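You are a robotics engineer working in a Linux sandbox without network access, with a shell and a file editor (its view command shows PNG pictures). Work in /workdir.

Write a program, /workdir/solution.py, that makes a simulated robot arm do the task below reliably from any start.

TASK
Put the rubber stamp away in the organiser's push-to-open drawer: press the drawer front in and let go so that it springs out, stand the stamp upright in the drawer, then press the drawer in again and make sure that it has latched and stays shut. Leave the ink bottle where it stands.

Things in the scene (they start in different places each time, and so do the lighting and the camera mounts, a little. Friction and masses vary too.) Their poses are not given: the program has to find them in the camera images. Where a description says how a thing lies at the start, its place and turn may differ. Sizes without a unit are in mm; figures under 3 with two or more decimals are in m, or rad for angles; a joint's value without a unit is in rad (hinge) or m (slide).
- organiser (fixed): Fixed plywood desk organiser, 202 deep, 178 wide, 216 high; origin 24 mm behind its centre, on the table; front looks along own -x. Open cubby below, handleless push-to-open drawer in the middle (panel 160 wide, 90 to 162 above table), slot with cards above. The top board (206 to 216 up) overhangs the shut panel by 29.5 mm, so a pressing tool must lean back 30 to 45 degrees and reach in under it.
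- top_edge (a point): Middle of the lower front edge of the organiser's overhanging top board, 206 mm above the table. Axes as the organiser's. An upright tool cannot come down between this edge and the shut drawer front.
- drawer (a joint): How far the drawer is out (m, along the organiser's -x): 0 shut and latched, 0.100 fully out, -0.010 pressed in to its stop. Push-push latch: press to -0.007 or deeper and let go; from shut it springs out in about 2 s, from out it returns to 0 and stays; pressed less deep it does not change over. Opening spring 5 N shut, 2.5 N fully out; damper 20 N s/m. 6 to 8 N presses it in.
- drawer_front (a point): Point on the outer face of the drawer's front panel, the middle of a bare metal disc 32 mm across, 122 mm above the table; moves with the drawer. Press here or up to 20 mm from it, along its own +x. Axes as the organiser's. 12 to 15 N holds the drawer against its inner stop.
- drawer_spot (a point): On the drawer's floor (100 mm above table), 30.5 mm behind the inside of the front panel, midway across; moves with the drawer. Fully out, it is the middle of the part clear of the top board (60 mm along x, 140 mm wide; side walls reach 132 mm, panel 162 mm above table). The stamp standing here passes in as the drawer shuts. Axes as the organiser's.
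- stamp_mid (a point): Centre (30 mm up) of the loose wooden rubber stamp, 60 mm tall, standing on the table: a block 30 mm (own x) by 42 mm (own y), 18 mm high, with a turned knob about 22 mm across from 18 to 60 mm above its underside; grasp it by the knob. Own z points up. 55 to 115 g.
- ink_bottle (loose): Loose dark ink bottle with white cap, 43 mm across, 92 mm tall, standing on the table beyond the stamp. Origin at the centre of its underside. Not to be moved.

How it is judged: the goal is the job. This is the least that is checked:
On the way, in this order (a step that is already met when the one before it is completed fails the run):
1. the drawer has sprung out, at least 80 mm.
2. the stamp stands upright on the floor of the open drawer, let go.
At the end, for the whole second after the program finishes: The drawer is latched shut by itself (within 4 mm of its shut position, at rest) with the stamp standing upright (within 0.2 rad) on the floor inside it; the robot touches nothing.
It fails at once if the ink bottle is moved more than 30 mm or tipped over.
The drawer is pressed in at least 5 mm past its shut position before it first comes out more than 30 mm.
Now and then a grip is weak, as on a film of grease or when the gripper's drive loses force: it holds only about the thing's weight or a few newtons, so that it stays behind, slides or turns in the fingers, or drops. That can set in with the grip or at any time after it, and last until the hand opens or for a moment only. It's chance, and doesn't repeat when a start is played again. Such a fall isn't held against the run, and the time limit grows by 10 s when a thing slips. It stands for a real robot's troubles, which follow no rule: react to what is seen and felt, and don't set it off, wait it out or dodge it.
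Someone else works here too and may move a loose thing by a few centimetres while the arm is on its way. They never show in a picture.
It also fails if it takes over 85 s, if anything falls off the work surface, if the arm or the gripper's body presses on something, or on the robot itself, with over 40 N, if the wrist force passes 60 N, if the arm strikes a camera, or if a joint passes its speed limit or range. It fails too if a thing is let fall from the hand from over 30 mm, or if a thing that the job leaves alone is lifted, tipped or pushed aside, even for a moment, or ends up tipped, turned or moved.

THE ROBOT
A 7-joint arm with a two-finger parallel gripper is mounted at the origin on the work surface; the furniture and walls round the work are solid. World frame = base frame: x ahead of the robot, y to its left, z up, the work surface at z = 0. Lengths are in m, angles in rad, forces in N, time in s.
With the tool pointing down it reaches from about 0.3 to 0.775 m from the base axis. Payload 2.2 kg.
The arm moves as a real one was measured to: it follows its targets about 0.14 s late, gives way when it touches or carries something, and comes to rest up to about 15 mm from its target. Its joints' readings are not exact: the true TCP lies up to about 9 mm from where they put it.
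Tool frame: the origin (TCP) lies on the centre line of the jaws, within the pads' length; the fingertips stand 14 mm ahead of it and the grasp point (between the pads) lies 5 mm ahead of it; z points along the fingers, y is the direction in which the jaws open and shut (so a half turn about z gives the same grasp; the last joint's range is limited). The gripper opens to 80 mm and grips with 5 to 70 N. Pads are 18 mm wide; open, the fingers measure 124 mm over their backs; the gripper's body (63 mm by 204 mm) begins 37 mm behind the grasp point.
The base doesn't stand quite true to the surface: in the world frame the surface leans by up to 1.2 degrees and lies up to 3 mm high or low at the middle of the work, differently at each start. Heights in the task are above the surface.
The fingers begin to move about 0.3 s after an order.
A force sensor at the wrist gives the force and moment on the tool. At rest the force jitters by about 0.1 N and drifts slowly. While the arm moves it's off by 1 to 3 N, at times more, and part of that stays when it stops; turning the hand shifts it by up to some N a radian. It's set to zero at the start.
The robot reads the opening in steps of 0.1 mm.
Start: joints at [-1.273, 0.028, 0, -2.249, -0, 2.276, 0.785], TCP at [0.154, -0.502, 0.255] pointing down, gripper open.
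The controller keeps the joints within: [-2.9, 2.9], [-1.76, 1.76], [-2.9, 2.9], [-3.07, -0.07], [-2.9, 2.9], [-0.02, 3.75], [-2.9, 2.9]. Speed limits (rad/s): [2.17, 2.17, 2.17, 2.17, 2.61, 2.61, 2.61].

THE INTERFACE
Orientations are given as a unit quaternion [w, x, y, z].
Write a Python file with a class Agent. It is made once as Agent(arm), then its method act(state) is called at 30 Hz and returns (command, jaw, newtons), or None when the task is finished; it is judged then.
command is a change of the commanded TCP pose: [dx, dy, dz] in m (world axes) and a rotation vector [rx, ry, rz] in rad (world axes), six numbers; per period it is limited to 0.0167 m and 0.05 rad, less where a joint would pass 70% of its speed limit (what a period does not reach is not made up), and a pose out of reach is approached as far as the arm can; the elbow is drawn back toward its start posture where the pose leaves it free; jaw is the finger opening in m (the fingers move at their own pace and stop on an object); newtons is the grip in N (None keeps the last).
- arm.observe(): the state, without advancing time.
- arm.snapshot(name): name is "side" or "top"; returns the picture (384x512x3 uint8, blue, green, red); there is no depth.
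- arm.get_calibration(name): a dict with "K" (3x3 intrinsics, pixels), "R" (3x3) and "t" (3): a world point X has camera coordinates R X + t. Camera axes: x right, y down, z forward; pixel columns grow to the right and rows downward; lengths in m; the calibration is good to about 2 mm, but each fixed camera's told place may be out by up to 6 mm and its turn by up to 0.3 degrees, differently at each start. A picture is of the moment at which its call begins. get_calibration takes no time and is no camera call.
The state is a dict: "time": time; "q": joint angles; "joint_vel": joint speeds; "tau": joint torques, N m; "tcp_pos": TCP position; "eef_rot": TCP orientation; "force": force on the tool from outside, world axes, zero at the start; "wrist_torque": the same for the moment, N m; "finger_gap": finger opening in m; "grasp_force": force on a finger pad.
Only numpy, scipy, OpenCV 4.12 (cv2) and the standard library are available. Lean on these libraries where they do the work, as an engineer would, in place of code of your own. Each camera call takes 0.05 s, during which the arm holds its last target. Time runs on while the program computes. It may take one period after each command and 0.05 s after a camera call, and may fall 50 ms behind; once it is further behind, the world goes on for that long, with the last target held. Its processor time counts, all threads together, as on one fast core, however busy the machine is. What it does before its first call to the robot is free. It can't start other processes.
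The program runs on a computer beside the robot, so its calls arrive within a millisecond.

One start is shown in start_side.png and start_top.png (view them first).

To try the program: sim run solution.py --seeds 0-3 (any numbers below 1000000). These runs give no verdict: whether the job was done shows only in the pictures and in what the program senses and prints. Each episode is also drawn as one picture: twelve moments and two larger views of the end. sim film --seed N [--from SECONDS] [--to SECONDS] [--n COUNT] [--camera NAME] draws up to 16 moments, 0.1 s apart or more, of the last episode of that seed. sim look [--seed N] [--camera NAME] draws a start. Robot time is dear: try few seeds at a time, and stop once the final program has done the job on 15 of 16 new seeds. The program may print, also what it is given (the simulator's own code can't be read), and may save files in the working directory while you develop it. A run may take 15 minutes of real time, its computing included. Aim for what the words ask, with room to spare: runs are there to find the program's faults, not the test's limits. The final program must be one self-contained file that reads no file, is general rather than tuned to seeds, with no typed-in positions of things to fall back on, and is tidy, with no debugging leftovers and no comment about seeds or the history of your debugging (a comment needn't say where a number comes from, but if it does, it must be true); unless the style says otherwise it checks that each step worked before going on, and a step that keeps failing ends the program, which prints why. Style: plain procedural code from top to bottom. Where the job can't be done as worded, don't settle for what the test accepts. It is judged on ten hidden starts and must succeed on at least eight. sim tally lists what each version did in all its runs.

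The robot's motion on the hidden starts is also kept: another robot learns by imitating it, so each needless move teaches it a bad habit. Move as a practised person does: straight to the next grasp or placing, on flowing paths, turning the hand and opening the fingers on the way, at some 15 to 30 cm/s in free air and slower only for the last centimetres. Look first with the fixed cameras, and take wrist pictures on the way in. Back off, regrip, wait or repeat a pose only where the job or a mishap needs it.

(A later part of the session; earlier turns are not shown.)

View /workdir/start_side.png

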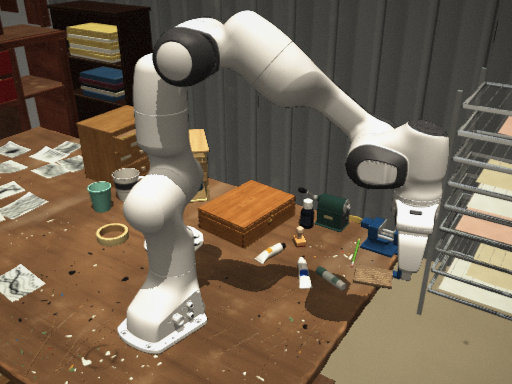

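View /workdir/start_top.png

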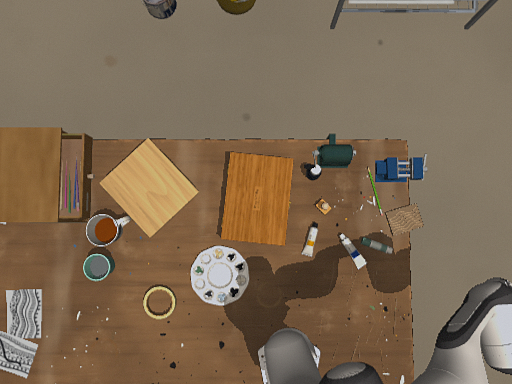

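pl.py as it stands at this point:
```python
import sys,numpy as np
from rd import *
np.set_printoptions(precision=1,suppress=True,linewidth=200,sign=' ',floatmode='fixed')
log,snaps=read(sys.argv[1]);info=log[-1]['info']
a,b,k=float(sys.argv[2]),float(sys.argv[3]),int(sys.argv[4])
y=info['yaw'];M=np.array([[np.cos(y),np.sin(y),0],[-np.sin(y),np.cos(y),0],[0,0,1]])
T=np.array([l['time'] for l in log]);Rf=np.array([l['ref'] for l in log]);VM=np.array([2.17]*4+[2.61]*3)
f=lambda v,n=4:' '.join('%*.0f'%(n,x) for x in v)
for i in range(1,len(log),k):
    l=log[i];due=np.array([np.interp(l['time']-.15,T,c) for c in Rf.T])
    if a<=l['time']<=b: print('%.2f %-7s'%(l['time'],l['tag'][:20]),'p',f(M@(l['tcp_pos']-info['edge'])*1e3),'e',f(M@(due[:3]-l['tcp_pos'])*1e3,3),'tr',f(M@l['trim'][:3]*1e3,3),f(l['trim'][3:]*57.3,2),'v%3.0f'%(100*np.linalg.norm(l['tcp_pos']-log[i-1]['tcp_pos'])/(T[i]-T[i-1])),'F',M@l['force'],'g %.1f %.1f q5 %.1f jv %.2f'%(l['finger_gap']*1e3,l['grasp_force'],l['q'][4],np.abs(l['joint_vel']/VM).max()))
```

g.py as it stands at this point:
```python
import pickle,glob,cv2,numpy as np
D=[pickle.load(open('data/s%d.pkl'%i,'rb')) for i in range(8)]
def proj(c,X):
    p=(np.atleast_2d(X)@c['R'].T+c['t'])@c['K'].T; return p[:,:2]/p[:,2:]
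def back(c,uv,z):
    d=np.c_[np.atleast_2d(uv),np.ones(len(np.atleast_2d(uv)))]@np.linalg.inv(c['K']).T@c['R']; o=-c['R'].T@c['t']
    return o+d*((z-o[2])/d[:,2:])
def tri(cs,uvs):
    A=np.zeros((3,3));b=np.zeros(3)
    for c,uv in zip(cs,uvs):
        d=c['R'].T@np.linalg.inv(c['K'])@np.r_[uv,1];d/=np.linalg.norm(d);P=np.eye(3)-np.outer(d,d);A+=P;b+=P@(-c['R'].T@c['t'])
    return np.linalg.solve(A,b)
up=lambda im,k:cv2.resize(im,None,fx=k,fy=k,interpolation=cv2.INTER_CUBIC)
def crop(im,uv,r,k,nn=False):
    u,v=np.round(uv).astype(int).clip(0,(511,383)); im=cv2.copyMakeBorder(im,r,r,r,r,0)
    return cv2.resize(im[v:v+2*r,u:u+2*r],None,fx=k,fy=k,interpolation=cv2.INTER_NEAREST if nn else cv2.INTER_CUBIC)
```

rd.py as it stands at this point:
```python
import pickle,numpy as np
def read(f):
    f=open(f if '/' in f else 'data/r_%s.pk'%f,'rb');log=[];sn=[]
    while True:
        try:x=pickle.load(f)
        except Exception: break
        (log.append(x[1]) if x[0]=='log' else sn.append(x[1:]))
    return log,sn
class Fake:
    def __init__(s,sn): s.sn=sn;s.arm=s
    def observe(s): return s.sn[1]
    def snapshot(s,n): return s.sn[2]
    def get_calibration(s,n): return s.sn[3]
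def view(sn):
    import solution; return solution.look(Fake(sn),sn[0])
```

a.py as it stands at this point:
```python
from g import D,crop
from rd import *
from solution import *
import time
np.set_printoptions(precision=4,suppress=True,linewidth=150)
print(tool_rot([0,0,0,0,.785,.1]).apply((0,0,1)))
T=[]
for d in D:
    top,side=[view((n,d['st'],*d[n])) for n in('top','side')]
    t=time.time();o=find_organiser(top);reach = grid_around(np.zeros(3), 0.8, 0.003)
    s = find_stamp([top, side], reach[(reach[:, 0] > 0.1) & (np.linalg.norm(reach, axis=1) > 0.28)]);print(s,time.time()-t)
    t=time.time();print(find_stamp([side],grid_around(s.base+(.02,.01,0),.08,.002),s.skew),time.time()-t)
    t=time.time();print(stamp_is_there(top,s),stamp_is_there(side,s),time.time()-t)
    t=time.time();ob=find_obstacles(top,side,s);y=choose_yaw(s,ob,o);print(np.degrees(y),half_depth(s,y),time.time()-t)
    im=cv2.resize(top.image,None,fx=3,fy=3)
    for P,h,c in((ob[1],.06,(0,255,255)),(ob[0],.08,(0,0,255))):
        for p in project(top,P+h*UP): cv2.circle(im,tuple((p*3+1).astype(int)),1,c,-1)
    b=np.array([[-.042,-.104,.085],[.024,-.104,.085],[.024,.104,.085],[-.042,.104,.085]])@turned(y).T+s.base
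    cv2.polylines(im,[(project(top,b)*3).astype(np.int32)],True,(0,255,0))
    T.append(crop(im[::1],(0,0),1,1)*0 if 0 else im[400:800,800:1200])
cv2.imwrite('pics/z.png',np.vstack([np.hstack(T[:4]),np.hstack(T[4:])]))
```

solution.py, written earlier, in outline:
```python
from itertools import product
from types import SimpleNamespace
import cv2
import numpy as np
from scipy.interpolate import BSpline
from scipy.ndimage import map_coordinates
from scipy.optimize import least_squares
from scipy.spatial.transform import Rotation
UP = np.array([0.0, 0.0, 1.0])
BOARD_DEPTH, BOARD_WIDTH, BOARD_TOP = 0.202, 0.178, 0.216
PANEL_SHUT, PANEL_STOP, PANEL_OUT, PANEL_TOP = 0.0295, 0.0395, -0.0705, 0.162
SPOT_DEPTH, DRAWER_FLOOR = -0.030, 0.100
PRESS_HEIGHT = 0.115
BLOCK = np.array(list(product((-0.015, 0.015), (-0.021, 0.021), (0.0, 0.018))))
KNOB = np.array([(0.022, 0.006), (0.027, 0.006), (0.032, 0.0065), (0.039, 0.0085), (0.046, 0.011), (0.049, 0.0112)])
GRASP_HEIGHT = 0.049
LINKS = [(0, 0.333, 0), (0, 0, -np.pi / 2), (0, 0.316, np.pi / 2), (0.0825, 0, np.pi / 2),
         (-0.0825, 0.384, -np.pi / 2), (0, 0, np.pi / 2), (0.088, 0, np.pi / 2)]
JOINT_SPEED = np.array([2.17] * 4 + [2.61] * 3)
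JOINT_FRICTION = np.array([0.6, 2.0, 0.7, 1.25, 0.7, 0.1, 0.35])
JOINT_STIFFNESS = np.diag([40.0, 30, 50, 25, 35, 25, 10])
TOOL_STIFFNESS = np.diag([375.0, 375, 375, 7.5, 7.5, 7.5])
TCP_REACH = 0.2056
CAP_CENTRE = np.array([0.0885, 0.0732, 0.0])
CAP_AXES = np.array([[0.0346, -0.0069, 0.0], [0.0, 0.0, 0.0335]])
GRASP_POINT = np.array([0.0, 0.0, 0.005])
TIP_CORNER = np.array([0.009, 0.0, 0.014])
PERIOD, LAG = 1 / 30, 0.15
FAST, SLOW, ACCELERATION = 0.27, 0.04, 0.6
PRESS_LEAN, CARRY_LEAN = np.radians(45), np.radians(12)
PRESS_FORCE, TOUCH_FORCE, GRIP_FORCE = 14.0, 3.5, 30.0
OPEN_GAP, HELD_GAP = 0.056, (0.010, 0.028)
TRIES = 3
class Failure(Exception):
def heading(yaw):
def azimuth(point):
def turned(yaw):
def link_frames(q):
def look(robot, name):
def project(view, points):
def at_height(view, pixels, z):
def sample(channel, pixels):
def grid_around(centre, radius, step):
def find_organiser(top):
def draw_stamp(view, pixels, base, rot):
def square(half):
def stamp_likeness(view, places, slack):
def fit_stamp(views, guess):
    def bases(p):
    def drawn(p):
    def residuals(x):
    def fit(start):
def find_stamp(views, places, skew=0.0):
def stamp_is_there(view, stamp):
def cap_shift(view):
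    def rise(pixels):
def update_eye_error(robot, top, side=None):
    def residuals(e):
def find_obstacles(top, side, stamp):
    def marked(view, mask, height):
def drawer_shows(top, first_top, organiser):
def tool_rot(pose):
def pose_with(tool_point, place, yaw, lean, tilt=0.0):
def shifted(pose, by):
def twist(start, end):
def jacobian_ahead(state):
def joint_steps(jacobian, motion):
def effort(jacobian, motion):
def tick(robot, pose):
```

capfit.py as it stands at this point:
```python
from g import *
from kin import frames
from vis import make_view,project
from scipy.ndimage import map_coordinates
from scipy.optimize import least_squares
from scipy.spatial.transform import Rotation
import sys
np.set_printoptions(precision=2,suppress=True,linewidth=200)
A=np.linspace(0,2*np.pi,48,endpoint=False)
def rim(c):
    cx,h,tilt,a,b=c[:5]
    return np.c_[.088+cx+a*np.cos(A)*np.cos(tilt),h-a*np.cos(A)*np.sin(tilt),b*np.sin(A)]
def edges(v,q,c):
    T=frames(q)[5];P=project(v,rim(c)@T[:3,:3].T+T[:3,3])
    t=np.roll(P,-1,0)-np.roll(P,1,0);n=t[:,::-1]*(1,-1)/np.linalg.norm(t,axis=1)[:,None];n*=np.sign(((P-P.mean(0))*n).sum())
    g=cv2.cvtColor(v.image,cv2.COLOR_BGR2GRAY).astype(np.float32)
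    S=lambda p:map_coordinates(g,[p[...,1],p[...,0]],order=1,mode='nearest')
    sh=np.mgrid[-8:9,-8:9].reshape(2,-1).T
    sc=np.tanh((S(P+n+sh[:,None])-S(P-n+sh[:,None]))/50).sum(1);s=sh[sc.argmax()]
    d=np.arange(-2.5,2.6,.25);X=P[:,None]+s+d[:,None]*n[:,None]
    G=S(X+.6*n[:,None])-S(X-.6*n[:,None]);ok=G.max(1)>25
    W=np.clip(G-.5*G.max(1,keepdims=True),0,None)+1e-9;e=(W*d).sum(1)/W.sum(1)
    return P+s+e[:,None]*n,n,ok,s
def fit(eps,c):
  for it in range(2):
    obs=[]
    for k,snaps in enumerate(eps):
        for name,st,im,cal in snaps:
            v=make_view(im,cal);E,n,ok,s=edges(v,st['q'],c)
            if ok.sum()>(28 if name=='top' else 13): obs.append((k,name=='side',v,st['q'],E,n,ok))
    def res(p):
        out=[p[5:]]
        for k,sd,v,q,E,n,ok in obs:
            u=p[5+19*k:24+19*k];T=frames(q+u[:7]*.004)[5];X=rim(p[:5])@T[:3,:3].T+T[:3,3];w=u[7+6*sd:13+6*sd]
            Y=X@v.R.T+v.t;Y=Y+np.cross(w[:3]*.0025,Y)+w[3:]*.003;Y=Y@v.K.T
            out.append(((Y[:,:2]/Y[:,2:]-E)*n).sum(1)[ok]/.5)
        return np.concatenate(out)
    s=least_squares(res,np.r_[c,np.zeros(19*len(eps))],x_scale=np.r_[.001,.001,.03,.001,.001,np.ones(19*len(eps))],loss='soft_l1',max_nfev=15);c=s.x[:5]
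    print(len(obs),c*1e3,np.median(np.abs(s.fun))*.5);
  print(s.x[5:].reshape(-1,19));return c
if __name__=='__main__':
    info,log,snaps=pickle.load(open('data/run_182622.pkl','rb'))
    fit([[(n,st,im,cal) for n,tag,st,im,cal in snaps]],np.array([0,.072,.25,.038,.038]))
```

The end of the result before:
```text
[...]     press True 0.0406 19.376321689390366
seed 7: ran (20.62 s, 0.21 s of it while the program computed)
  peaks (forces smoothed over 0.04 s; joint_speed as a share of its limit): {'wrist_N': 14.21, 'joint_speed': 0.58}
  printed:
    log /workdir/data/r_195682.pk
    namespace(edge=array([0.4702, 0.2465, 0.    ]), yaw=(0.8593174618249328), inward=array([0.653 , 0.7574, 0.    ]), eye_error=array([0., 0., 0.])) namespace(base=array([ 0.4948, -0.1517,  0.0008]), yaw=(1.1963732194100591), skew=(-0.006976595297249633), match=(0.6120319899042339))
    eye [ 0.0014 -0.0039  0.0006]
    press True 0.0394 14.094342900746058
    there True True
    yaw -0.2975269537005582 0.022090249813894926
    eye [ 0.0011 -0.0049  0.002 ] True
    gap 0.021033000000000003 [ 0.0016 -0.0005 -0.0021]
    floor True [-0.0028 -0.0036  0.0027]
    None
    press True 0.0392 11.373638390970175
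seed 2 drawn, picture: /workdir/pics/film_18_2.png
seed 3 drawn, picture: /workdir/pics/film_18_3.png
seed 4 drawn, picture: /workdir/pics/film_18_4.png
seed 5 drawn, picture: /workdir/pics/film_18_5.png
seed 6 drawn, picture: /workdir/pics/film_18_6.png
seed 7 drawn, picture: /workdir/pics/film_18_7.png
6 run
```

```bash
cd /workdir; python3 pl.py 203802 2.5 30 4; cat > a.py <<'E'
from g import crop
from rd import *
from solution import *
import sys
T=[[],[],[],[]]
for n in sys.argv[1:]:
    log,sn=read(n);info=log[-1]['info']
    v=[view(s) for s in sn]
    T[0].append(crop(v[8].image,project(v[8],sn[8][1]['tcp_pos']),26,5))
    T[1].append(crop(v[6].image,project(v[6],sn[8][1]['tcp_pos']+.02*UP),26,5))
    e=info['edge']-.04*heading(info['yaw'])+.13*UP
    T[2].append(crop(v[9].image,project(v[9],e),26,5))
    T[3].append(crop(v[10].image,project(v[10],e),52,2.5))
cv2.imwrite('pics/z.png',np.vstack([np.hstack(t) for t in T]))
E
python3 a.py 176701 193483 203802 170358 180516 195682
```

View /workdir/pics/z.png

```text
2.55 approach p -289 -313  235 e   2  -0  -1 tr   2   1   0 -0 -0  1 v 24 F [-0.0 -1.2 -0.1] g 0.5 0.0 q5 0.6 jv 0.41
2.68 approach p -264 -294  230 e   1  -0  -0 tr   2   0   0 -0 -0  1 v 24 F [ 0.8 -0.9  1.2] g 0.5 0.0 q5 0.7 jv 0.43
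2.82 approach p -240 -274  224 e  -0   1   2 tr   2   1   0 -0 -0  1 v 24 F [ 0.3 -1.6  0.4] g 0.5 0.0 q5 0.8 jv 0.45
2.95 approach p -218 -251  217 e   0   1   3 tr   2   1   1 -0 -0  1 v 24 F [ 1.8 -0.1  0.2] g 0.5 0.0 q5 1.0 jv 0.47
3.08 approach p -197 -227  212 e  -0   1   3 tr   2   1   2 -0 -0  1 v 24 F [ 1.0 -1.2 -0.9] g 0.5 0.0 q5 1.1 jv 0.54
3.22 approach p -178 -202  208 e  -2   0   1 tr   2   1   3 -0 -1  1 v 23 F [ 1.9 -1.5  0.6] g 0.5 0.0 q5 1.3 jv 0.56
3.35 approach p -162 -177  202 e  -2  -0   1 tr   2   1   3 -0 -1  1 v 22 F [ 2.3 -1.6  0.5] g 0.5 0.0 q5 1.5 jv 0.56
3.53 approach p -145 -148  193 e   1   4  -0 tr   2   2   3 -0 -1  1 v 19 F [ 1.3 -1.8  0.4] g 0.5 0.0 q5 1.7 jv 0.48
3.67 approach p -131 -123  186 e  -0  -0  -0 tr   2   2   3  0 -1  1 v 23 F [ 0.1 -1.1 -0.7] g 0.5 0.0 q5 1.9 jv 0.45
3.80 approach p -116  -96  177 e   1   1  -2 tr   2   2   2  0 -1  1 v 25 F [ 0.9 -2.0  0.4] g 0.5 0.0 q5 2.1 jv 0.44
3.93 approach p  -99  -68  166 e   0   0  -3 tr   2   3   2  0 -0  1 v 26 F [ 1.1 -1.3  0.0] g 0.5 0.0 q5 2.2 jv 0.43
4.07 approach p  -83  -41  152 e   0  -0  -3 tr   2   3   1  0 -0  1 v 26 F [ 0.8 -0.4 -1.2] g 0.5 0.0 q5 2.4 jv 0.38
4.20 approach p  -65  -17  136 e   1   0  -4 tr   2   2  -0  0 -0  1 v 25 F [ 0.3 -1.5 -0.6] g 0.5 0.0 q5 2.5 jv 0.28
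4.33 approach p  -41   -3  123 e   5  -3  -2 tr   3   2  -1  0 -0  1 v 22 F [ 1.1 -0.5 -1.5] g 0.5 0.0 q5 2.5 jv 0.28
4.47 approach p  -15    0  115 e   0  -5   3 tr   4   1  -1  0 -0  0 v 18 F [ 2.1 -0.6 -0.8] g 0.5 0.0 q5 2.5 jv 0.25
4.60 press   p    0   -4  112 e  -6  -1   6 tr   4   0   1  0 -0  0 v  9 F [ 2.0 -1.5 -0.8] g 0.5 0.0 q5 2.5 jv 0.12
4.73 press   p    7   -6  112 e  -8   1   6 tr   4   0   3  0 -0  0 v  4 F [ 1.5 -2.1 -0.2] g 0.5 0.0 q5 2.5 jv 0.08
4.87 press   p   12   -5  115 e  -7   0   3 tr   4   0   4  0 -0  0 v  5 F [ 1.9 -1.3  0.6] g 0.5 0.0 q5 2.5 jv 0.09
5.00 press   p   14   -5  116 e  -4   0   2 tr   4   0   4  0 -0  0 v  1 F [-2.8 -1.7  1.2] g 0.5 2.0 q5 2.5 jv 0.09
5.13 press   p   15   -5  116 e   1   0   2 tr   4   0   5  0 -0  0 v  1 F [-4.3 -1.2  1.0] g 0.5 2.8 q5 2.5 jv 0.08
5.27 press   p   17   -5  116 e   4   0   2 tr   4   0   5  0 -1  0 v  2 F [-4.7 -1.5  0.7] g 0.5 2.9 q5 2.5 jv 0.08
5.40 press   p   21   -5  116 e   5   0   2 tr   4   1   6  1 -1  0 v  3 F [-5.0 -0.9  0.2] g 0.5 3.0 q5 2.5 jv 0.07
5.53 press   p   25   -5  116 e   7  -0   3 tr   4   1   7  1 -1  0 v  1 F [-13.1  -0.5   7.2] g 0.5 7.4 q5 2.4 jv 0.07
5.67 press   p   25   -5  116 e  10   0   2 tr   4   1   7  1 -1  0 v  0 F [-11.2  -0.2   3.0] g 0.5 6.2 q5 2.4 jv 0.07
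5.90 fetch   p   25   -5  116 e   9   0   2 tr   4   1   8  1 -1  0 v  0 F [-8.5 -0.1  2.3] g 0.5 4.8 q5 2.4 jv 0.05
6.03 fetch   p   23   -5  116 e   5   0   2 tr   4   1   8  1 -1  0 v  3 F [-2.1 -0.5 -1.3] g 0.5 2.1 q5 2.4 jv 0.07
6.17 fetch   p   13   -6  117 e  -1   1   4 tr   4   1   9  1 -1  0 v 11 F [-0.3 -0.2 -3.3] g 0.5 1.1 q5 2.4 jv 0.16
6.30 fetch   p   -5   -7  124 e  -6   2   7 tr   3   1  11  2 -1  0 v 18 F [-0.1 -0.9 -2.5] g 0.5 0.5 q5 2.4 jv 0.27
6.43 fetch   p  -27  -11  148 e  -8   7   7 tr   0   3  13  2 -1  0 v 27 F [-0.5 -1.3 -2.7] g 0.5 0.3 q5 2.3 jv 0.53
6.57 fetch   p  -44  -13  180 e  -6   3  -4 tr  -1   4  13  2 -1  0 v 25 F [ 1.8 -1.2  0.9] g 6.6 0.0 q5 2.2 jv 0.59
6.70 fetch   p  -57  -15  200 e  -3  -2 -14 tr  -3   4  10  1 -1  0 v 15 F [ 1.2 -1.0  1.2] g 19.4 0.0 q5 2.0 jv 0.50
6.83 fetch   p  -70  -23  204 e   0  -2 -10 tr  -3   3   7  1 -0  0 v 11 F [ 1.4 -1.4  0.0] g 32.7 0.0 q5 1.8 jv 0.54
6.97 fetch   p  -80  -32  203 e   0  -3  -3 tr  -3   3   5  1 -0  0 v 10 F [ 1.8 -1.9 -0.1] g 46.1 0.0 q5 1.6 jv 0.60
7.10 fetch   p  -87  -44  204 e  -2  -2  -0 tr  -3   2   5  1 -0 -0 v 11 F [ 1.1 -1.3 -0.4] g 55.1 0.0 q5 1.4 jv 0.57
7.23 fetch   p  -96  -57  208 e  -3  -2  -1 tr  -4   1   5  1 -0 -0 v 13 F [ 1.0 -1.5  0.0] g 56.0 0.0 q5 1.2 jv 0.54
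7.37 fetch   p -108  -71  212 e  -2  -3  -2 tr  -5   1   5  0 -0 -0 v 15 F [ 1.4 -1.3 -0.1] g 56.0 0.0 q5 1.1 jv 0.48
7.50 fetch   p -124  -90  215 e  -1  -3  -2 tr  -5   0   4  0 -0 -0 v 21 F [ 0.8 -0.7  0.6] g 56.0 0.0 q5 0.9 jv 0.57
7.63 fetch   p -144 -115  218 e  -0  -3  -3 tr  -5  -1   3  0 -0 -0 v 26 F [ 1.8 -0.1  0.5] g 56.0 0.0 q5 0.8 jv 0.55
7.77 fetch   p -165 -143  219 e   1  -2  -3 tr  -5  -1   3  0  0 -0 v 26 F [ 0.1 -2.2  0.9] g 56.0 0.0 q5 0.7 jv 0.46
7.90 fetch   p -184 -170  217 e   2  -2  -2 tr  -5  -2   2  0  0 -1 v 25 F [ 2.3 -1.2  0.2] g 56.0 0.0 q5 0.6 jv 0.38
8.03 fetch   p -203 -196  215 e   2  -2  -1 tr  -4  -3   2 -0  0 -1 v 24 F [ 1.4 -1.0  1.1] g 56.0 0.0 q5 0.5 jv 0.33
8.17 fetch   p -220 -224  211 e   0  -2  -1 tr  -4  -3   1 -0  0 -1 v 25 F [-0.3 -2.1  0.5] g 56.0 0.0 q5 0.5 jv 0.29
8.30 fetch   p -238 -251  206 e  -0  -1  -0 tr  -4  -3   1 -0  0 -1 v 25 F [ 1.8 -0.9  0.9] g 56.0 0.0 q5 0.4 jv 0.25
8.43 fetch   p -257 -278  200 e   0  -0  -0 tr  -4  -3   1 -0  0 -1 v 25 F [-0.2 -0.6  0.1] g 56.0 0.0 q5 0.4 jv 0.22
8.62 fetch   p -281 -313  189 e   0  -2  -1 tr  -4  -4   1 -0  0 -1 v 23 F [-0.3 -2.2 -0.1] g 56.0 0.0 q5 0.3 jv 0.20
8.75 descend p -296 -334  179 e   0  -2  -2 tr  -4  -5   0 -0  0 -1 v 22 F [ 1.2 -0.6 -0.2] g 56.0 0.0 q5 0.2 jv 0.24
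8.93 descend p -315 -362  159 e   0  -2  -5 tr  -4  -5  -1 -0  0 -1 v 21 F [ 1.9 -1.1  0.9] g 56.0 0.0 q5 0.2 jv 0.28
9.07 descend p -325 -379  138 e   2   1  -2 tr  -4  -5  -2 -0  0 -1 v 20 F [ 0.4 -1.5  1.0] g 56.0 0.0 q5 0.2 jv 0.30
9.20 descend p -328 -386  115 e   4   5   2 tr  -3  -4  -2 -0 -0 -1 v 18 F [-0.1 -1.2  0.8] g 56.0 0.0 q5 0.2 jv 0.26
9.33 descend p -324 -384   93 e   1   3   4 tr  -2  -3  -1 -0 -0 -1 v 16 F [ 1.1 -1.2  0.3] g 56.0 0.0 q5 0.2 jv 0.21
9.47 descend p -321 -381   75 e  -2   0   4 tr  -2  -3   0 -0 -0 -1 v 12 F [ 1.3 -0.9 -0.5] g 56.0 0.0 q5 0.2 jv 0.16
9.60 descend p -322 -381   65 e  -1   1   7 tr  -2  -3   2 -0 -0 -1 v  6 F [ 0.5 -0.8 -0.3] g 56.0 0.0 q5 0.2 jv 0.08
9.73 descend p -323 -383   61 e   0   2   5 tr  -3  -2   3 -0 -0 -0 v  2 F [ 0.2 -1.3  0.2] g 56.0 0.0 q5 0.2 jv 0.03
9.87 close   p -323 -383   59 e   0   2   1 tr  -2  -2   4 -0 -0 -0 v  1 F [ 0.2 -1.3  0.3] g 56.0 0.0 q5 0.2 jv 0.02
10.10 close   p -321 -382   57 e  -1   2   2 tr  -3  -1   4 -0 -0 -0 v  1 F [ 0.6 -0.9 -0.0] g 54.9 0.0 q5 0.2 jv 0.00
10.23 close   p -322 -382   57 e  -1   2   2 tr  -3  -1   5 -0 -0 -0 v  0 F [ 0.7 -0.8  0.0] g 43.5 0.0 q5 0.2 jv 0.00
10.37 close   p -322 -382   57 e  -1   2   2 tr  -3  -0   6 -0 -0 -0 v  0 F [ 0.4 -1.0  0.1] g 30.4 0.0 q5 0.2 jv 0.01
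10.50 carry   p -322 -382   58 e  -1   2   2 tr  -3   0   6 -0 -0 -0 v  0 F [ 0.2 -0.8 -0.5] g 20.8 30.0 q5 0.2 jv 0.01
10.63 carry   p -322 -382   59 e  -1   2   3 tr  -4   1   7 -0 -0 -0 v  2 F [ 0.2 -1.0 -1.7] g 20.7 30.0 q5 0.2 jv 0.04
10.77 carry   p -323 -383   68 e   0   2   4 tr  -4   2   8 -0 -0 -0 v 10 F [ 0.1 -1.5 -2.2] g 20.7 30.0 q5 0.2 jv 0.17
10.90 carry   p -324 -383   88 e   2   3   5 tr  -3   2   9 -0 -0 -0 v 19 F [-0.6 -0.6 -1.9] g 20.7 30.0 q5 0.2 jv 0.30
11.03 carry   p -321 -382  121 e   0   4   4 tr  -3   3  10 -0 -0 -0 v 28 F [ 0.6 -1.6 -0.3] g 20.7 30.0 q5 0.2 jv 0.40
11.17 carry   p -312 -375  159 e  -0   5  -1 tr  -3   4  11 -0 -0 -0 v 30 F [-0.6 -2.5  0.6] g 20.7 30.0 q5 0.1 jv 0.41
11.30 carry   p -297 -357  188 e   2   4  -8 tr  -3   5  10 -0 -0  0 v 28 F [-0.3 -1.8  0.7] g 20.7 30.0 q5 0.1 jv 0.32
11.43 carry   p -276 -330  202 e   2  -1  -9 tr  -2   6   7 -0 -0  0 v 27 F [ 0.6 -0.7 -0.4] g 20.7 30.0 q5 0.1 jv 0.20
11.57 carry   p -254 -305  206 e   2  -4  -4 tr  -2   5   6 -0  0  0 v 24 F [ 0.3 -0.8 -1.4] g 20.7 30.0 q5 0.2 jv 0.19
11.70 carry   p -232 -284  210 e   3  -3  -1 tr  -1   4   5 -0  0  0 v 22 F [ 1.0 -1.1 -1.8] g 20.7 30.0 q5 0.2 jv 0.18
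11.83 carry   p -210 -263  215 e   3  -1  -0 tr  -0   3   5  0  0  0 v 24 F [-0.0 -1.2 -0.7] g 20.7 30.0 q5 0.2 jv 0.19
11.97 carry   p -188 -240  220 e   3  -1  -0 tr   0   3   5  0  0  0 v 25 F [ 0.8 -1.8  0.5] g 20.7 30.0 q5 0.2 jv 0.19
12.10 carry   p -165 -217  226 e   2  -1  -1 tr   1   3   5  0  0  0 v 25 F [ 0.6 -1.7 -0.1] g 20.7 30.0 q5 0.2 jv 0.19
12.23 carry   p -142 -193  230 e   1  -0  -2 tr   1   3   4  0  0  0 v 24 F [ 1.2 -1.2 -1.1] g 20.7 30.0 q5 0.2 jv 0.18
12.37 carry   p -121 -169  233 e   1   0  -1 tr   2   3   4  0  0  1 v 24 F [ 0.8 -2.9  0.2] g 20.7 30.0 q5 0.2 jv 0.17
12.50 carry   p  -98 -145  234 e   0   1   2 tr   2   3   4  0 -0  1 v 25 F [ 0.2 -1.8 -0.6] g 20.7 30.0 q5 0.2 jv 0.16
12.63 carry   p  -77 -119  236 e  -1   1   3 tr   2   3   5  0 -0  1 v 26 F [ 1.9 -1.8 -0.7] g 20.7 30.0 q5 0.2 jv 0.15
12.77 carry   p  -57  -91  239 e  -2   1   3 tr   1   3   5  0 -0  1 v 27 F [ 2.0 -1.4 -0.7] g 20.7 30.0 q5 0.2 jv 0.15
12.90 carry   p  -40  -60  243 e  -2   0   1 tr   1   3   6  0 -0  1 v 27 F [ 1.7 -2.1  0.2] g 20.7 30.0 q5 0.2 jv 0.16
13.03 carry   p  -29  -26  242 e  -2   0   1 tr   0   3   6  0 -0  1 v 26 F [ 2.4 -1.2  0.7] g 20.7 30.0 q5 0.2 jv 0.24
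13.17 carry   p  -24   -1  229 e  -2  -3  -9 tr  -0   3   5  0 -0  0 v 20 F [ 2.7  0.3  0.3] g 20.7 30.0 q5 0.1 jv 0.24
13.30 carry   p  -27    4  200 e   1  -7  -8 tr  -0   2   2  0 -0  0 v 24 F [ 1.8  0.7 -0.2] g 20.7 30.0 q5 0.1 jv 0.26
13.43 lower   p  -30   -3  172 e   4  -0   3 tr   1   1   2  0 -0  0 v 18 F [ 2.7 -1.4 -1.7] g 20.7 30.0 q5 0.1 jv 0.20
13.57 lower   p  -31   -7  159 e   5   4  12 tr   2   2   2  0 -0  0 v  7 F [ 1.7 -2.0 -1.8] g 20.7 30.0 q5 0.0 jv 0.08
13.70 release p  -29   -5  156 e   3   2   9 tr   3   3   2  0 -1  0 v  3 F [ 1.7 -1.5  0.3] g 20.7 30.0 q5 0.0 jv 0.07
13.83 release p  -28   -2  156 e   2  -1   6 tr   4   3   2  0 -1  0 v  2 F [ 1.6 -1.5 -0.0] g 20.7 30.0 q5 0.0 jv 0.06
13.97 release p  -28   -2  156 e   2  -1   6 tr   4   2   2  0 -0  0 v  0 F [ 1.6 -1.1 -0.1] g 20.7 30.0 q5 0.0 jv 0.05
14.10 release p  -28   -3  156 e   2  -0   6 tr   5   2   2  0 -0  0 v  1 F [ 1.7 -1.3  0.1] g 29.9 0.0 q5 0.0 jv 0.04
14.23 round   p  -27   -3  156 e   1   0   5 tr   5   2   3  0 -0  0 v  1 F [ 1.3 -1.4  0.0] g 42.3 0.0 q5 0.0 jv 0.03
14.37 round   p  -25   -3  159 e  -1  -0   5 tr   5   2   4  0 -0  0 v  4 F [ 1.6 -1.4 -0.6] g 44.9 0.0 q5 0.0 jv 0.06
14.50 round   p  -25   -3  171 e  -2  -0   7 tr   5   2   6  0 -0  0 v 12 F [ 1.2 -1.9  0.1] g 45.0 0.0 q5 0.1 jv 0.18
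14.63 round   p  -28   -4  195 e  -6   1   6 tr   4   2   8  0 -0  0 v 20 F [ 2.6 -1.1  0.4] g 45.0 0.0 q5 0.1 jv 0.29
14.77 round   p  -39   -4  219 e -15   1  -3 tr   0   3   8  0 -0  0 v 19 F [ 3.1 -2.3  1.4] g 45.0 0.0 q5 0.2 jv 0.35
14.90 round   p  -67   -4  225 e -13   0  -9 tr  -3   3   6  0 -0  0 v 23 F [ 2.8 -1.6  0.3] g 35.8 0.0 q5 0.2 jv 0.42
15.03 round   p  -97   -4  214 e  -4   0  -9 tr  -5   3   3 -0 -0  0 v 24 F [ 0.8 -1.6  1.1] g 22.6 0.0 q5 0.4 jv 0.45
15.17 round   p -118   -4  193 e   6  -0  -5 tr  -5   3   2 -0 -0  0 v 20 F [-0.3 -1.9 -1.4] g 9.3 0.0 q5 0.5 jv 0.57
15.30 round   p -125   -2  179 e   9  -1   0 tr  -2   3   1 -0 -0  0 v  8 F [ 1.5 -1.3 -0.4] g 0.7 0.0 q5 0.7 jv 0.56
15.43 round   p -123   -2  171 e   6  -2   2 tr  -1   2   2  0 -0  0 v  5 F [ 1.3 -1.2 -0.0] g 0.5 0.0 q5 0.8 jv 0.53
15.57 round   p -119   -4  167 e   1  -0   2 tr   0   2   2  0 -0  0 v  4 F [ 1.5 -1.6  0.1] g 0.5 0.0 q5 1.0 jv 0.60
15.70 round   p -119   -4  162 e   0   0   1 tr   0   2   3  0 -0  0 v  3 F [ 1.2 -1.7  0.3] g 0.5 0.0 q5 1.2 jv 0.68
15.83 round   p -121   -2  158 e   2  -2   1 tr   1   2   3  0 -0  0 v  4 F [ 1.3 -0.7 -0.4] g 0.5 0.0 q5 1.4 jv 0.69
15.97 round   p -122   -2  156 e   2  -2  -1 tr   1   1   3  0 -0  0 v  1 F [ 0.9 -1.7  0.1] g 0.5 0.0 q5 1.6 jv 0.58
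16.10 round   p -120   -1  152 e   1  -3  -3 tr   2   1   2  0 -0  0 v  4 F [ 1.2 -1.4  0.3] g 0.5 0.0 q5 1.8 jv 0.53
16.23 round   p -118   -0  144 e  -0  -4  -4 tr   2  -0   1  0 -0 -0 v  8 F [ 0.8 -0.8  0.9] g 0.5 0.0 q5 2.0 jv 0.54
16.37 round   p -114   -3  132 e  -0  -2  -5 tr   1  -1  -0  0 -0 -0 v 11 F [ 1.1 -1.2 -0.8] g 0.5 0.0 q5 2.2 jv 0.37
16.55 push    p -106  -10  120 e   0   5   2 tr   1  -0  -0  0 -0 -0 v  6 F [ 0.4 -2.8 -0.4] g 0.5 0.0 q5 2.2 jv 0.12
16.68 push    p  -98   -7  119 e  -2   2   3 tr   1   1   1  0 -0 -0 v  8 F [ 1.1 -2.1 -0.1] g 0.5 0.0 q5 2.2 jv 0.07
16.82 push    p  -87   -3  121 e  -2  -1   1 tr   1   1   1  1 -0 -0 v  9 F [ 1.2 -0.9  0.8] g 0.5 0.0 q5 2.3 jv 0.07
16.95 push    p  -79   -3  120 e   2  -1   1 tr   1   1   1  1 -0 -0 v  5 F [-2.8 -0.1  2.9] g 0.5 2.0 q5 2.3 jv 0.08
17.08 push    p  -71   -3  120 e   5  -1   1 tr   1   0   1  1 -0 -0 v  7 F [-3.1  0.0  0.8] g 0.5 2.2 q5 2.3 jv 0.08
17.22 push    p  -61   -3  119 e   7  -1   1 tr   1  -0   2  1 -0 -0 v  7 F [-3.6  0.2  1.3] g 0.5 2.4 q5 2.3 jv 0.08
17.35 push    p  -51   -3  119 e   7  -1   1 tr   1  -1   2  1 -0 -0 v  8 F [-3.8  0.4  1.5] g 0.5 2.6 q5 2.3 jv 0.08
17.48 push    p  -40   -3  118 e   8  -2   1 tr   1  -1   2  1 -0 -0 v  8 F [-4.3  0.3  0.9] g 0.5 2.9 q5 2.3 jv 0.08
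17.62 push    p  -30   -3  118 e   9  -2   2 tr   1  -1   3  1 -0 -0 v  8 F [-5.2  0.4  1.3] g 0.5 3.1 q5 2.4 jv 0.08
17.75 push    p  -19   -3  117 e   9  -2   2 tr   1  -2   3  1 -1 -0 v  8 F [-5.0  0.4  1.5] g 0.5 3.3 q5 2.4 jv 0.08
17.88 push    p   -9   -3  117 e  10  -2   2 tr   1  -2   4  1 -1 -0 v  8 F [-5.7  1.7  0.9] g 0.5 3.6 q5 2.4 jv 0.08
18.02 push    p    1   -2  116 e  11  -2   2 tr   1  -3   4  1 -1 -0 v  7 F [-5.7  1.7  2.0] g 0.5 3.7 q5 2.4 jv 0.08
18.15 push    p    9   -2  116 e   9  -2   2 tr   1  -4   5  1 -1 -1 v  5 F [-5.8  1.6  1.4] g 0.5 3.6 q5 2.4 jv 0.07
18.28 push    p   15   -2  116 e   9  -3   2 tr   1  -4   5  2 -1 -1 v  4 F [-5.7  2.0 -0.3] g 0.5 3.4 q5 2.4 jv 0.06
18.42 push    p   21   -2  116 e   8  -3   2 tr   1  -5   6  1 -1 -1 v  5 F [-6.1  1.9  0.7] g 0.5 3.3 q5 2.4 jv 0.06
18.55 push    p   25   -2  116 e  10  -3   3 tr   1  -6   6  1 -1 -1 v  0 F [-15.6   4.4   9.3] g 0.5 8.3 q5 2.4 jv 0.05
18.68 push    p   25   -2  116 e  13  -3   2 tr   1  -7   7  1 -1 -1 v  0 F [-16.3   4.4  10.0] g 0.5 8.7 q5 2.4 jv 0.02
18.82 leave   p   25   -2  116 e  13  -3   2 tr   1  -7   8  2 -1 -1 v  1 F [-11.5   4.6   4.4] g 0.5 6.3 q5 2.4 jv 0.01
18.95 leave   p   23   -3  116 e   9  -2   2 tr   1  -8   8  2 -1 -1 v  2 F [-2.2  2.1 -1.1] g 0.5 2.0 q5 2.4 jv 0.06
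19.08 leave   p   15   -5  118 e   2   0   3 tr   1  -8   9  2 -1 -1 v 10 F [-0.3  0.5 -2.1] g 0.5 1.3 q5 2.4 jv 0.14
19.22 leave   p   -1  -12  127 e  -6   7   4 tr   1  -7  10  2 -1 -1 v 18 F [ 1.4 -1.5 -0.8] g 0.5 0.0 q5 2.4 jv 0.30
19.35 leave   p  -27  -16  146 e -10  11   4 tr  -2  -4  11  2 -1 -0 v 27 F [ 1.9 -1.6  0.3] g 0.5 0.0 q5 2.4 jv 0.47
19.48 leave   p  -55  -11  172 e  -7   7   1 tr  -4  -2  12  2 -1 -0 v 29 F [ 0.2 -1.2 -0.4] g 0.5 0.0 q5 2.2 jv 0.52
19.62 leave   p  -76   -8  197 e  -3   4  -7 tr  -5  -1  11  2 -1  0 v 21 F [ 1.1 -1.2  1.4] g 0.5 0.0 q5 2.1 jv 0.51
19.75 leave   p  -89   -9  210 e   1   4 -11 tr  -5   0   8  1 -1  0 v 10 F [ 0.3 -1.3  0.3] g 0.5 0.0 q5 1.9 jv 0.52
19.88 leave   p  -97   -7  213 e   3   3  -7 tr  -5   1   6  1 -0  0 v  6 F [ 1.0 -2.5  0.5] g 0.5 0.0 q5 1.7 jv 0.29
20.02 leave   p  -99   -2  211 e   6  -3  -5 tr  -3   1   4  0 -0  0 v  4 F [ 1.4 -1.6 -0.5] g 0.5 0.0 q5 1.7 jv 0.09
20.15 leave   p  -99    0  212 e   6  -5  -6 tr  -2  -0   3  0 -0  0 v  1 F [ 1.4 -1.0 -0.0] g 0.5 0.0 q5 1.7 jv 0.07
20.28 leave   p  -99   -2  213 e   6  -2  -7 tr  -0  -1   1 -0 -0 -0 v  3 F [ 1.2 -1.7  0.4] g 0.5 0.0 q5 1.7 jv 0.09
```

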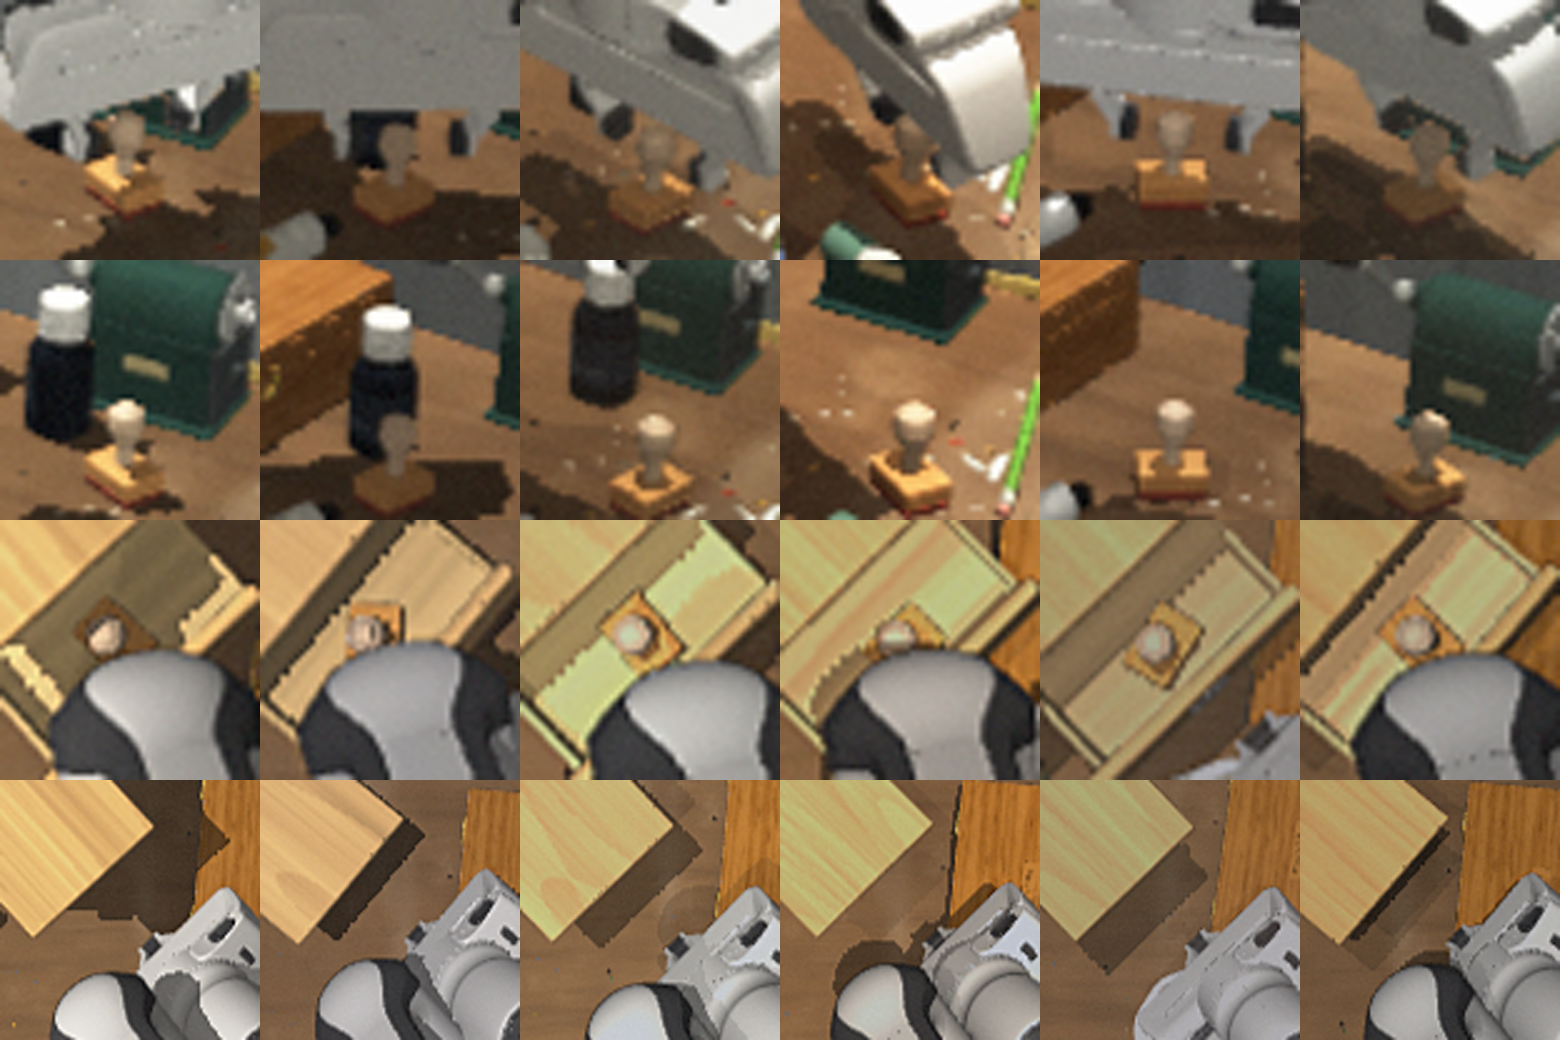

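```bash
cd /workdir; cat > a.py <<'E'
from rd import *
import capfit, solution as S
N="182622 194961 176701 193483 203802 170358 180516 195682".split()
R=[read(n) for n in N]
c=capfit.fit([sn[1:] for _,sn in R],np.array([0.0005,.073,.195,.0353,.0335]))
np.set_printoptions(precision=1,suppress=True,linewidth=250)
for (log,sn),n in zip(R,N):
    v=[view(s) for s in sn];o=S.find_organiser(v[0])
    for k in (5,10): print(n,S.drawer_shows(v[k],v[0],o)[1][::2]*10)
for n,t,p in(("176701",8.4,(.475,-.153,.03)),("193483",1.9,(.456,-.122,.03))):
    log,sn=read(n);l=min(log,key=lambda l:abs(l['time']-t));print((l['tcp_pos']-p)*1e3,np.linalg.norm(l['tcp_pos']-p),[s[1]['time'] for s in sn], min(np.linalg.norm(l['tcp_pos']-p) for l in log if l['time']<5))
E
python3 a.py
```

```text
79 [  0.62  72.95 199.42  35.11  33.37] 0.1910757937859343
79 [  0.65  72.92 198.82  35.13  33.36] 0.19337524378879953
[[-2.67  0.53 -1.29  1.63 -0.93  0.23  0.    0.39 -0.53  0.02 -0.36 -0.6  -0.1  -0.38 -0.23  0.52 -0.98  1.62 -0.01]
 [-2.16  0.31 -0.69  1.56  0.54 -0.04  0.   -0.71 -1.84  0.74 -0.6   0.63  0.45 -0.13  1.21 -0.6   0.27  0.88  0.46]
 [-2.07  0.3  -1.06  0.61 -1.63 -0.71  0.    0.4  -1.7   0.49  0.76 -1.07 -1.71  2.09 -0.58 -0.31 -0.89  0.1   0.25]
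 [-1.45  0.25 -1.2   1.19 -0.04  0.25 -0.   -0.16  0.85 -0.04  0.49 -0.39 -0.56  0.03  0.85 -2.11 -0.23  0.51  0.63]
 [-1.33  0.79 -1.09  0.83  0.4   0.7   0.   -0.47  0.8   2.92 -1.08  0.95  1.14  0.15 -0.27  0.43  0.34  1.06 -0.48]
 [-1.89  0.82 -0.63  1.5  -0.41 -0.07 -0.   -0.2   0.3   2.13 -0.22  0.09  0.64  1.24 -0.35 -0.43 -0.09  0.18 -0.23]
 [-2.26 -0.22 -0.49  0.15 -0.57 -0.15  0.    0.2   0.41 -0.47  0.12 -0.3  -1.08  1.8   1.   -0.7  -0.86 -0.06  0.22]
 [-1.63 -0.11 -0.58  1.97 -0.5  -0.22  0.    0.52 -0.36  0.52  0.68  0.41  0.21  0.91 -0.46 -0.87 -1.19  1.34  0.8 ]]
182622 [-0.4 -0.4 -0.6 -6.4 -6.5 -6.3 -4.7 -0.1  4.1  3.1  4.4  4.5  4.9  5.2  9.5 11.1 10.8 11.2 11.4  9.6  3.8  4.4  4.   4.   4.4]
182622 [1.  0.  0.2 0.2 0.2 0.2 0.2 0.2 0.2 0.2 0.2 0.2 0.2 0.2 0.2 0.2 0.2 0.2 0.1 0.2 0.2 0.1 0.3 0.2 0.2]
194961 [-0.3 -0.3 -0.3 -0.2 -2.3 -5.5 -3.7 -2.3  5.3  4.8  4.4  5.7  5.2  4.6  5.1  5.3  4.9  4.9  4.9  5.1  5.2  5.7 11.6 11.5  6.7]
194961 [ 0.  -0.9 -0.3 -0.1 -0.1 -0.1 -0.2 -0.1 -0.1 -0.1 -0.1 -0.1 -0.1 -0.1 -0.  -0.1 -0.1 -0.1 -0.1 -0.1 -0.1 -0.1 -0.2 -0.1 -0.1]
176701 [-5.9 -4.4 -0.1 -0.2 -0.1 -0.2 -4.4 -1.3  6.3  6.6  5.4  5.7  5.4  3.4  4.5  4.8  4.6  4.4  4.6  4.8  4.7  4.9  4.6  4.8  5.4]
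176701 [ 0.   3.4 -0.2  0.4  0.4  0.4  0.5  0.5  0.5  0.5  0.5  0.5  0.6  0.4  0.5  0.5  0.5  0.6  0.4  0.5  0.5  0.5  0.5  0.5  0.4]
193483 [-0.6 -0.6 -0.5 -0.7 -8.9 -7.  -3.4 -3.1  4.6  4.8  3.3  4.8  4.8  4.9  4.8  4.3  4.7  4.7  4.3  4.3 10.2 12.2 11.4  9.1  3. ]
193483 [ 0.   0.   0.4 -0.3 -0.1 -0.1 -0.  -0.1 -0.  -0.1 -0.  -0.  -0.1 -0.1 -0.1 -0.1 -0.1 -0.  -0.  -0.1 -0.2  0.   0.  -0.   0.1]
203802 [-0.2 -0.3 -4.2 -4.4 -4.3 -4.2 -5.7 -3.8  4.5  4.3  2.9  5.   5.4  5.2  5.3  5.1  6.3  9.7  9.2  9.3  9.3  6.3  5.9  6.1  6. ]
203802 [ 0.5 -1.3 -1.1 -1.  -0.8 -0.9 -1.1 -0.9 -0.9 -0.5 -0.  -0.1  0.1  0.   0.1  0.1  0.1  0.1  0.   0.   0.   0.1  0.  -0.   0.1]
170358 [-0.3 -0.4 -0.3 -0.8 -1.  -1.  -4.8 -5.8  4.   4.1 -0.5  2.2  4.9  5.1  5.4  5.9  5.9  5.8  5.7  5.6  4.9  4.6  4.4  4.2  4.6]
170358 [ 0.  -0.4 -5.8 -5.4 -5.4 -2.7 -5.  -1.9 -0.2 -0.2 -0.2 -0.2 -0.2 -0.2 -0.2 -0.1 -0.2 -0.1 -0.1 -0.2 -0.2 -0.2 -0.1 -0.1 -0.1]
180516 [-0.3 -0.9 -2.3 -3.2 -3.2 -3.2 -4.9 -1.2  4.4  4.   3.8  4.7  4.2  4.4  7.2  7.2  6.9  6.9  7.2  6.   3.2  3.8  3.9  4.1  4.2]
180516 [ 1.4 -0.7 -0.6 -0.3 -0.1 -0.1 -0.1 -0.   0.  -0.  -0.  -0.1 -0.  -0.1 -0.1 -0.  -0.  -0.1 -0.1 -0.1 -0.1 -0.  -0.1 -0.  -0.1]
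195682 [-0.5 -0.6 -0.6 -0.6 -2.2 -2.7 -5.9 -4.3  4.5  3.7  3.4  4.6  4.8  5.4  5.7  6.2  7.1  6.7  7.2  7.5  7.3  6.1  5.   5.   8.7]
195682 [ 0.  -3.7 -0.2 -0.2 -0.2 -0.3 -0.2 -0.2 -0.2 -0.3 -0.2 -0.2 -0.2 -0.1 -0.2 -0.3 -0.2 -0.2 -0.2 -0.2 -0.2 -0.2 -0.2 -0.2 -0.1]
[-29.9  96.  166.5] 0.19452288036795676 [0.0, 0.05, 3.3083, 5.6917, 5.7417, 8.3583, 8.575, 10.725, 10.775, 16.7583, 20.6583] 0.2133862652324856
[ -94.6 -146.8  217.3] 0.2787314919680488 [0.0, 0.05, 3.3083, 5.825, 5.875, 8.1583, 8.375, 9.5917, 9.6417, 15.625, 19.5083] 0.1981646148317872
```

```bash
cd /workdir; sed -e 's/cx,h,tilt,a,b=c\[:5\]/cx,h,tilt,a,b,cz=c[:6]/; s/b\*np.sin(A)\]/cz+b*np.sin(A)]/; s/p\[5:\]/p[6:]/; s/p\[5+19\*k:24+19\*k\]/p[6+19*k:25+19*k]/; s/p\[:5\]/p[:6]/; s/.03,.001,.001,/.03,.001,.001,.001,/; s/s.x\[:5\]/s.x[:6]/; s/s.x\[5:\]/s.x[6:]/' capfit.py > capfit2.py; cat > a.py <<'E'
from rd import *
from g import crop
import capfit2, solution as S,cv2
from solution import *
N="182622 194961 176701 193483 203802 170358 180516 195682".split()
R=[read(n) for n in N]
c=capfit2.fit([sn[1:] for _,sn in R],np.array([0.0005,.073,.195,.0353,.0335,0]))
T=[]
for (log,sn),n in zip(R,N):
    v=[view(s) for s in sn];st=sn[8][1]
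    print(n,[ (lambda c: None if c is None else (c[1]-project(v[k],c[0])).round(1))(cap_shift(v[k])) for k in (5,7,6,8)])
    c=cap_shift(v[8]);sh=(c[1]-project(v[8],c[0]))*.93
    Rr=Rotation.from_quat(st['eef_rot'],scalar_first=True);g=st['finger_gap']/2
    c0=np.round(project(v[8],st['tcp_pos'])+sh);im=crop(v[8].image,c0,20,10);im=cv2.convertScaleAbs(im,alpha=1.5)
    for s in(-1,1):
        P=project(v[8],st['tcp_pos']+Rr.apply([[-.009,s*g,.014],[.009,s*g,.014],[.009,s*g,-.004],[-.009,s*g,-.004]]))+sh
        cv2.polylines(im,[((P-c0+20.5)*10).astype(np.int32)],True,(0,255,0))
    P=project(v[8],st['tcp_pos']+Rr.apply([0,0,.005]))+sh;cv2.circle(im,tuple(((P-c0+20.5)*10).astype(int)),3,(0,0,255),-1)
    T.append(im)
cv2.imwrite('pics/z.png',np.vstack([np.hstack(T[:4]),np.hstack(T[4:])]))
E
python3 a.py
```

View /workdir/pics/z.png

```text
79 [  0.63  72.95 199.41  35.11  33.37  -0.03] 0.19104479490295062
79 [  0.64  72.92 199.11  35.13  33.36   0.  ] 0.19358736024067047
[[-2.7   0.51 -1.27  1.69 -0.94  0.21 -0.    0.39 -0.55  0.03 -0.33 -0.58 -0.04 -0.37 -0.24  0.53 -0.98  1.66  0.03]
 [-2.16  0.32 -0.69  1.56  0.54 -0.03 -0.   -0.71 -1.83  0.74 -0.6   0.63  0.45 -0.13  1.22 -0.6   0.27  0.88  0.47]
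 [-2.07  0.3  -1.06  0.61 -1.63 -0.69  0.    0.4  -1.69  0.48  0.76 -1.07 -1.7   2.09 -0.57 -0.31 -0.89  0.1   0.26]
 [-1.44  0.25 -1.2   1.19 -0.04  0.26 -0.   -0.16  0.86 -0.04  0.49 -0.39 -0.56  0.03  0.85 -2.12 -0.23  0.52  0.63]
 [-1.33  0.79 -1.09  0.82  0.4   0.72  0.   -0.47  0.8   2.91 -1.08  0.95  1.14  0.15 -0.27  0.43  0.34  1.06 -0.47]
 [-2.    0.79 -0.64  1.49 -0.36 -0.11  0.   -0.22  0.28  1.95 -0.28  0.08  0.66  1.15 -0.34 -0.45 -0.15  0.07 -0.23]
 [-2.26 -0.21 -0.49  0.16 -0.58 -0.15 -0.    0.2   0.42 -0.47  0.12 -0.3  -1.08  1.8   1.01 -0.7  -0.87 -0.06  0.22]
 [-1.6  -0.1  -0.58  1.97 -0.51 -0.2   0.    0.48 -0.36  0.5   0.68  0.37  0.18  0.9  -0.45 -0.87 -1.2   1.33  0.81]]
182622 [array([ 1.8, -0.9]), array([ 1.7, -0.5]), array([0.5, 2.6]), array([0.5, 3. ])]
194961 [array([-1. ,  1.1]), array([-1. ,  1.3]), array([3.2, 0.9]), array([3.6, 1.2])]
176701 [array([ 1.3, -1.9]), array([ 1.7, -1.2]), array([-0.6, -2.7]), array([-0.2, -2. ])]
193483 [array([ 3.8, -0.6]), array([ 3.7, -0.3]), array([1.5, 0.2]), array([2.2, 0.4])]
203802 [array([0.5, 2.5]), array([0.7, 2.9]), array([1.4, 1.5]), array([1.3, 1.8])]
170358 [array([1.5, 0.5]), array([1.6, 1. ]), array([ 0.7, -1.6]), array([ 0.7, -1. ])]
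180516 [array([ 2.8, -0.3]), array([ 2.7, -0.2]), array([ 1.3, -2.4]), array([ 1.5, -2.1])]
195682 [array([ 2.5, -0.6]), array([ 2.3, -0.6]), array([-1.1, -0.5]), array([-0.9, -0.3])]
```

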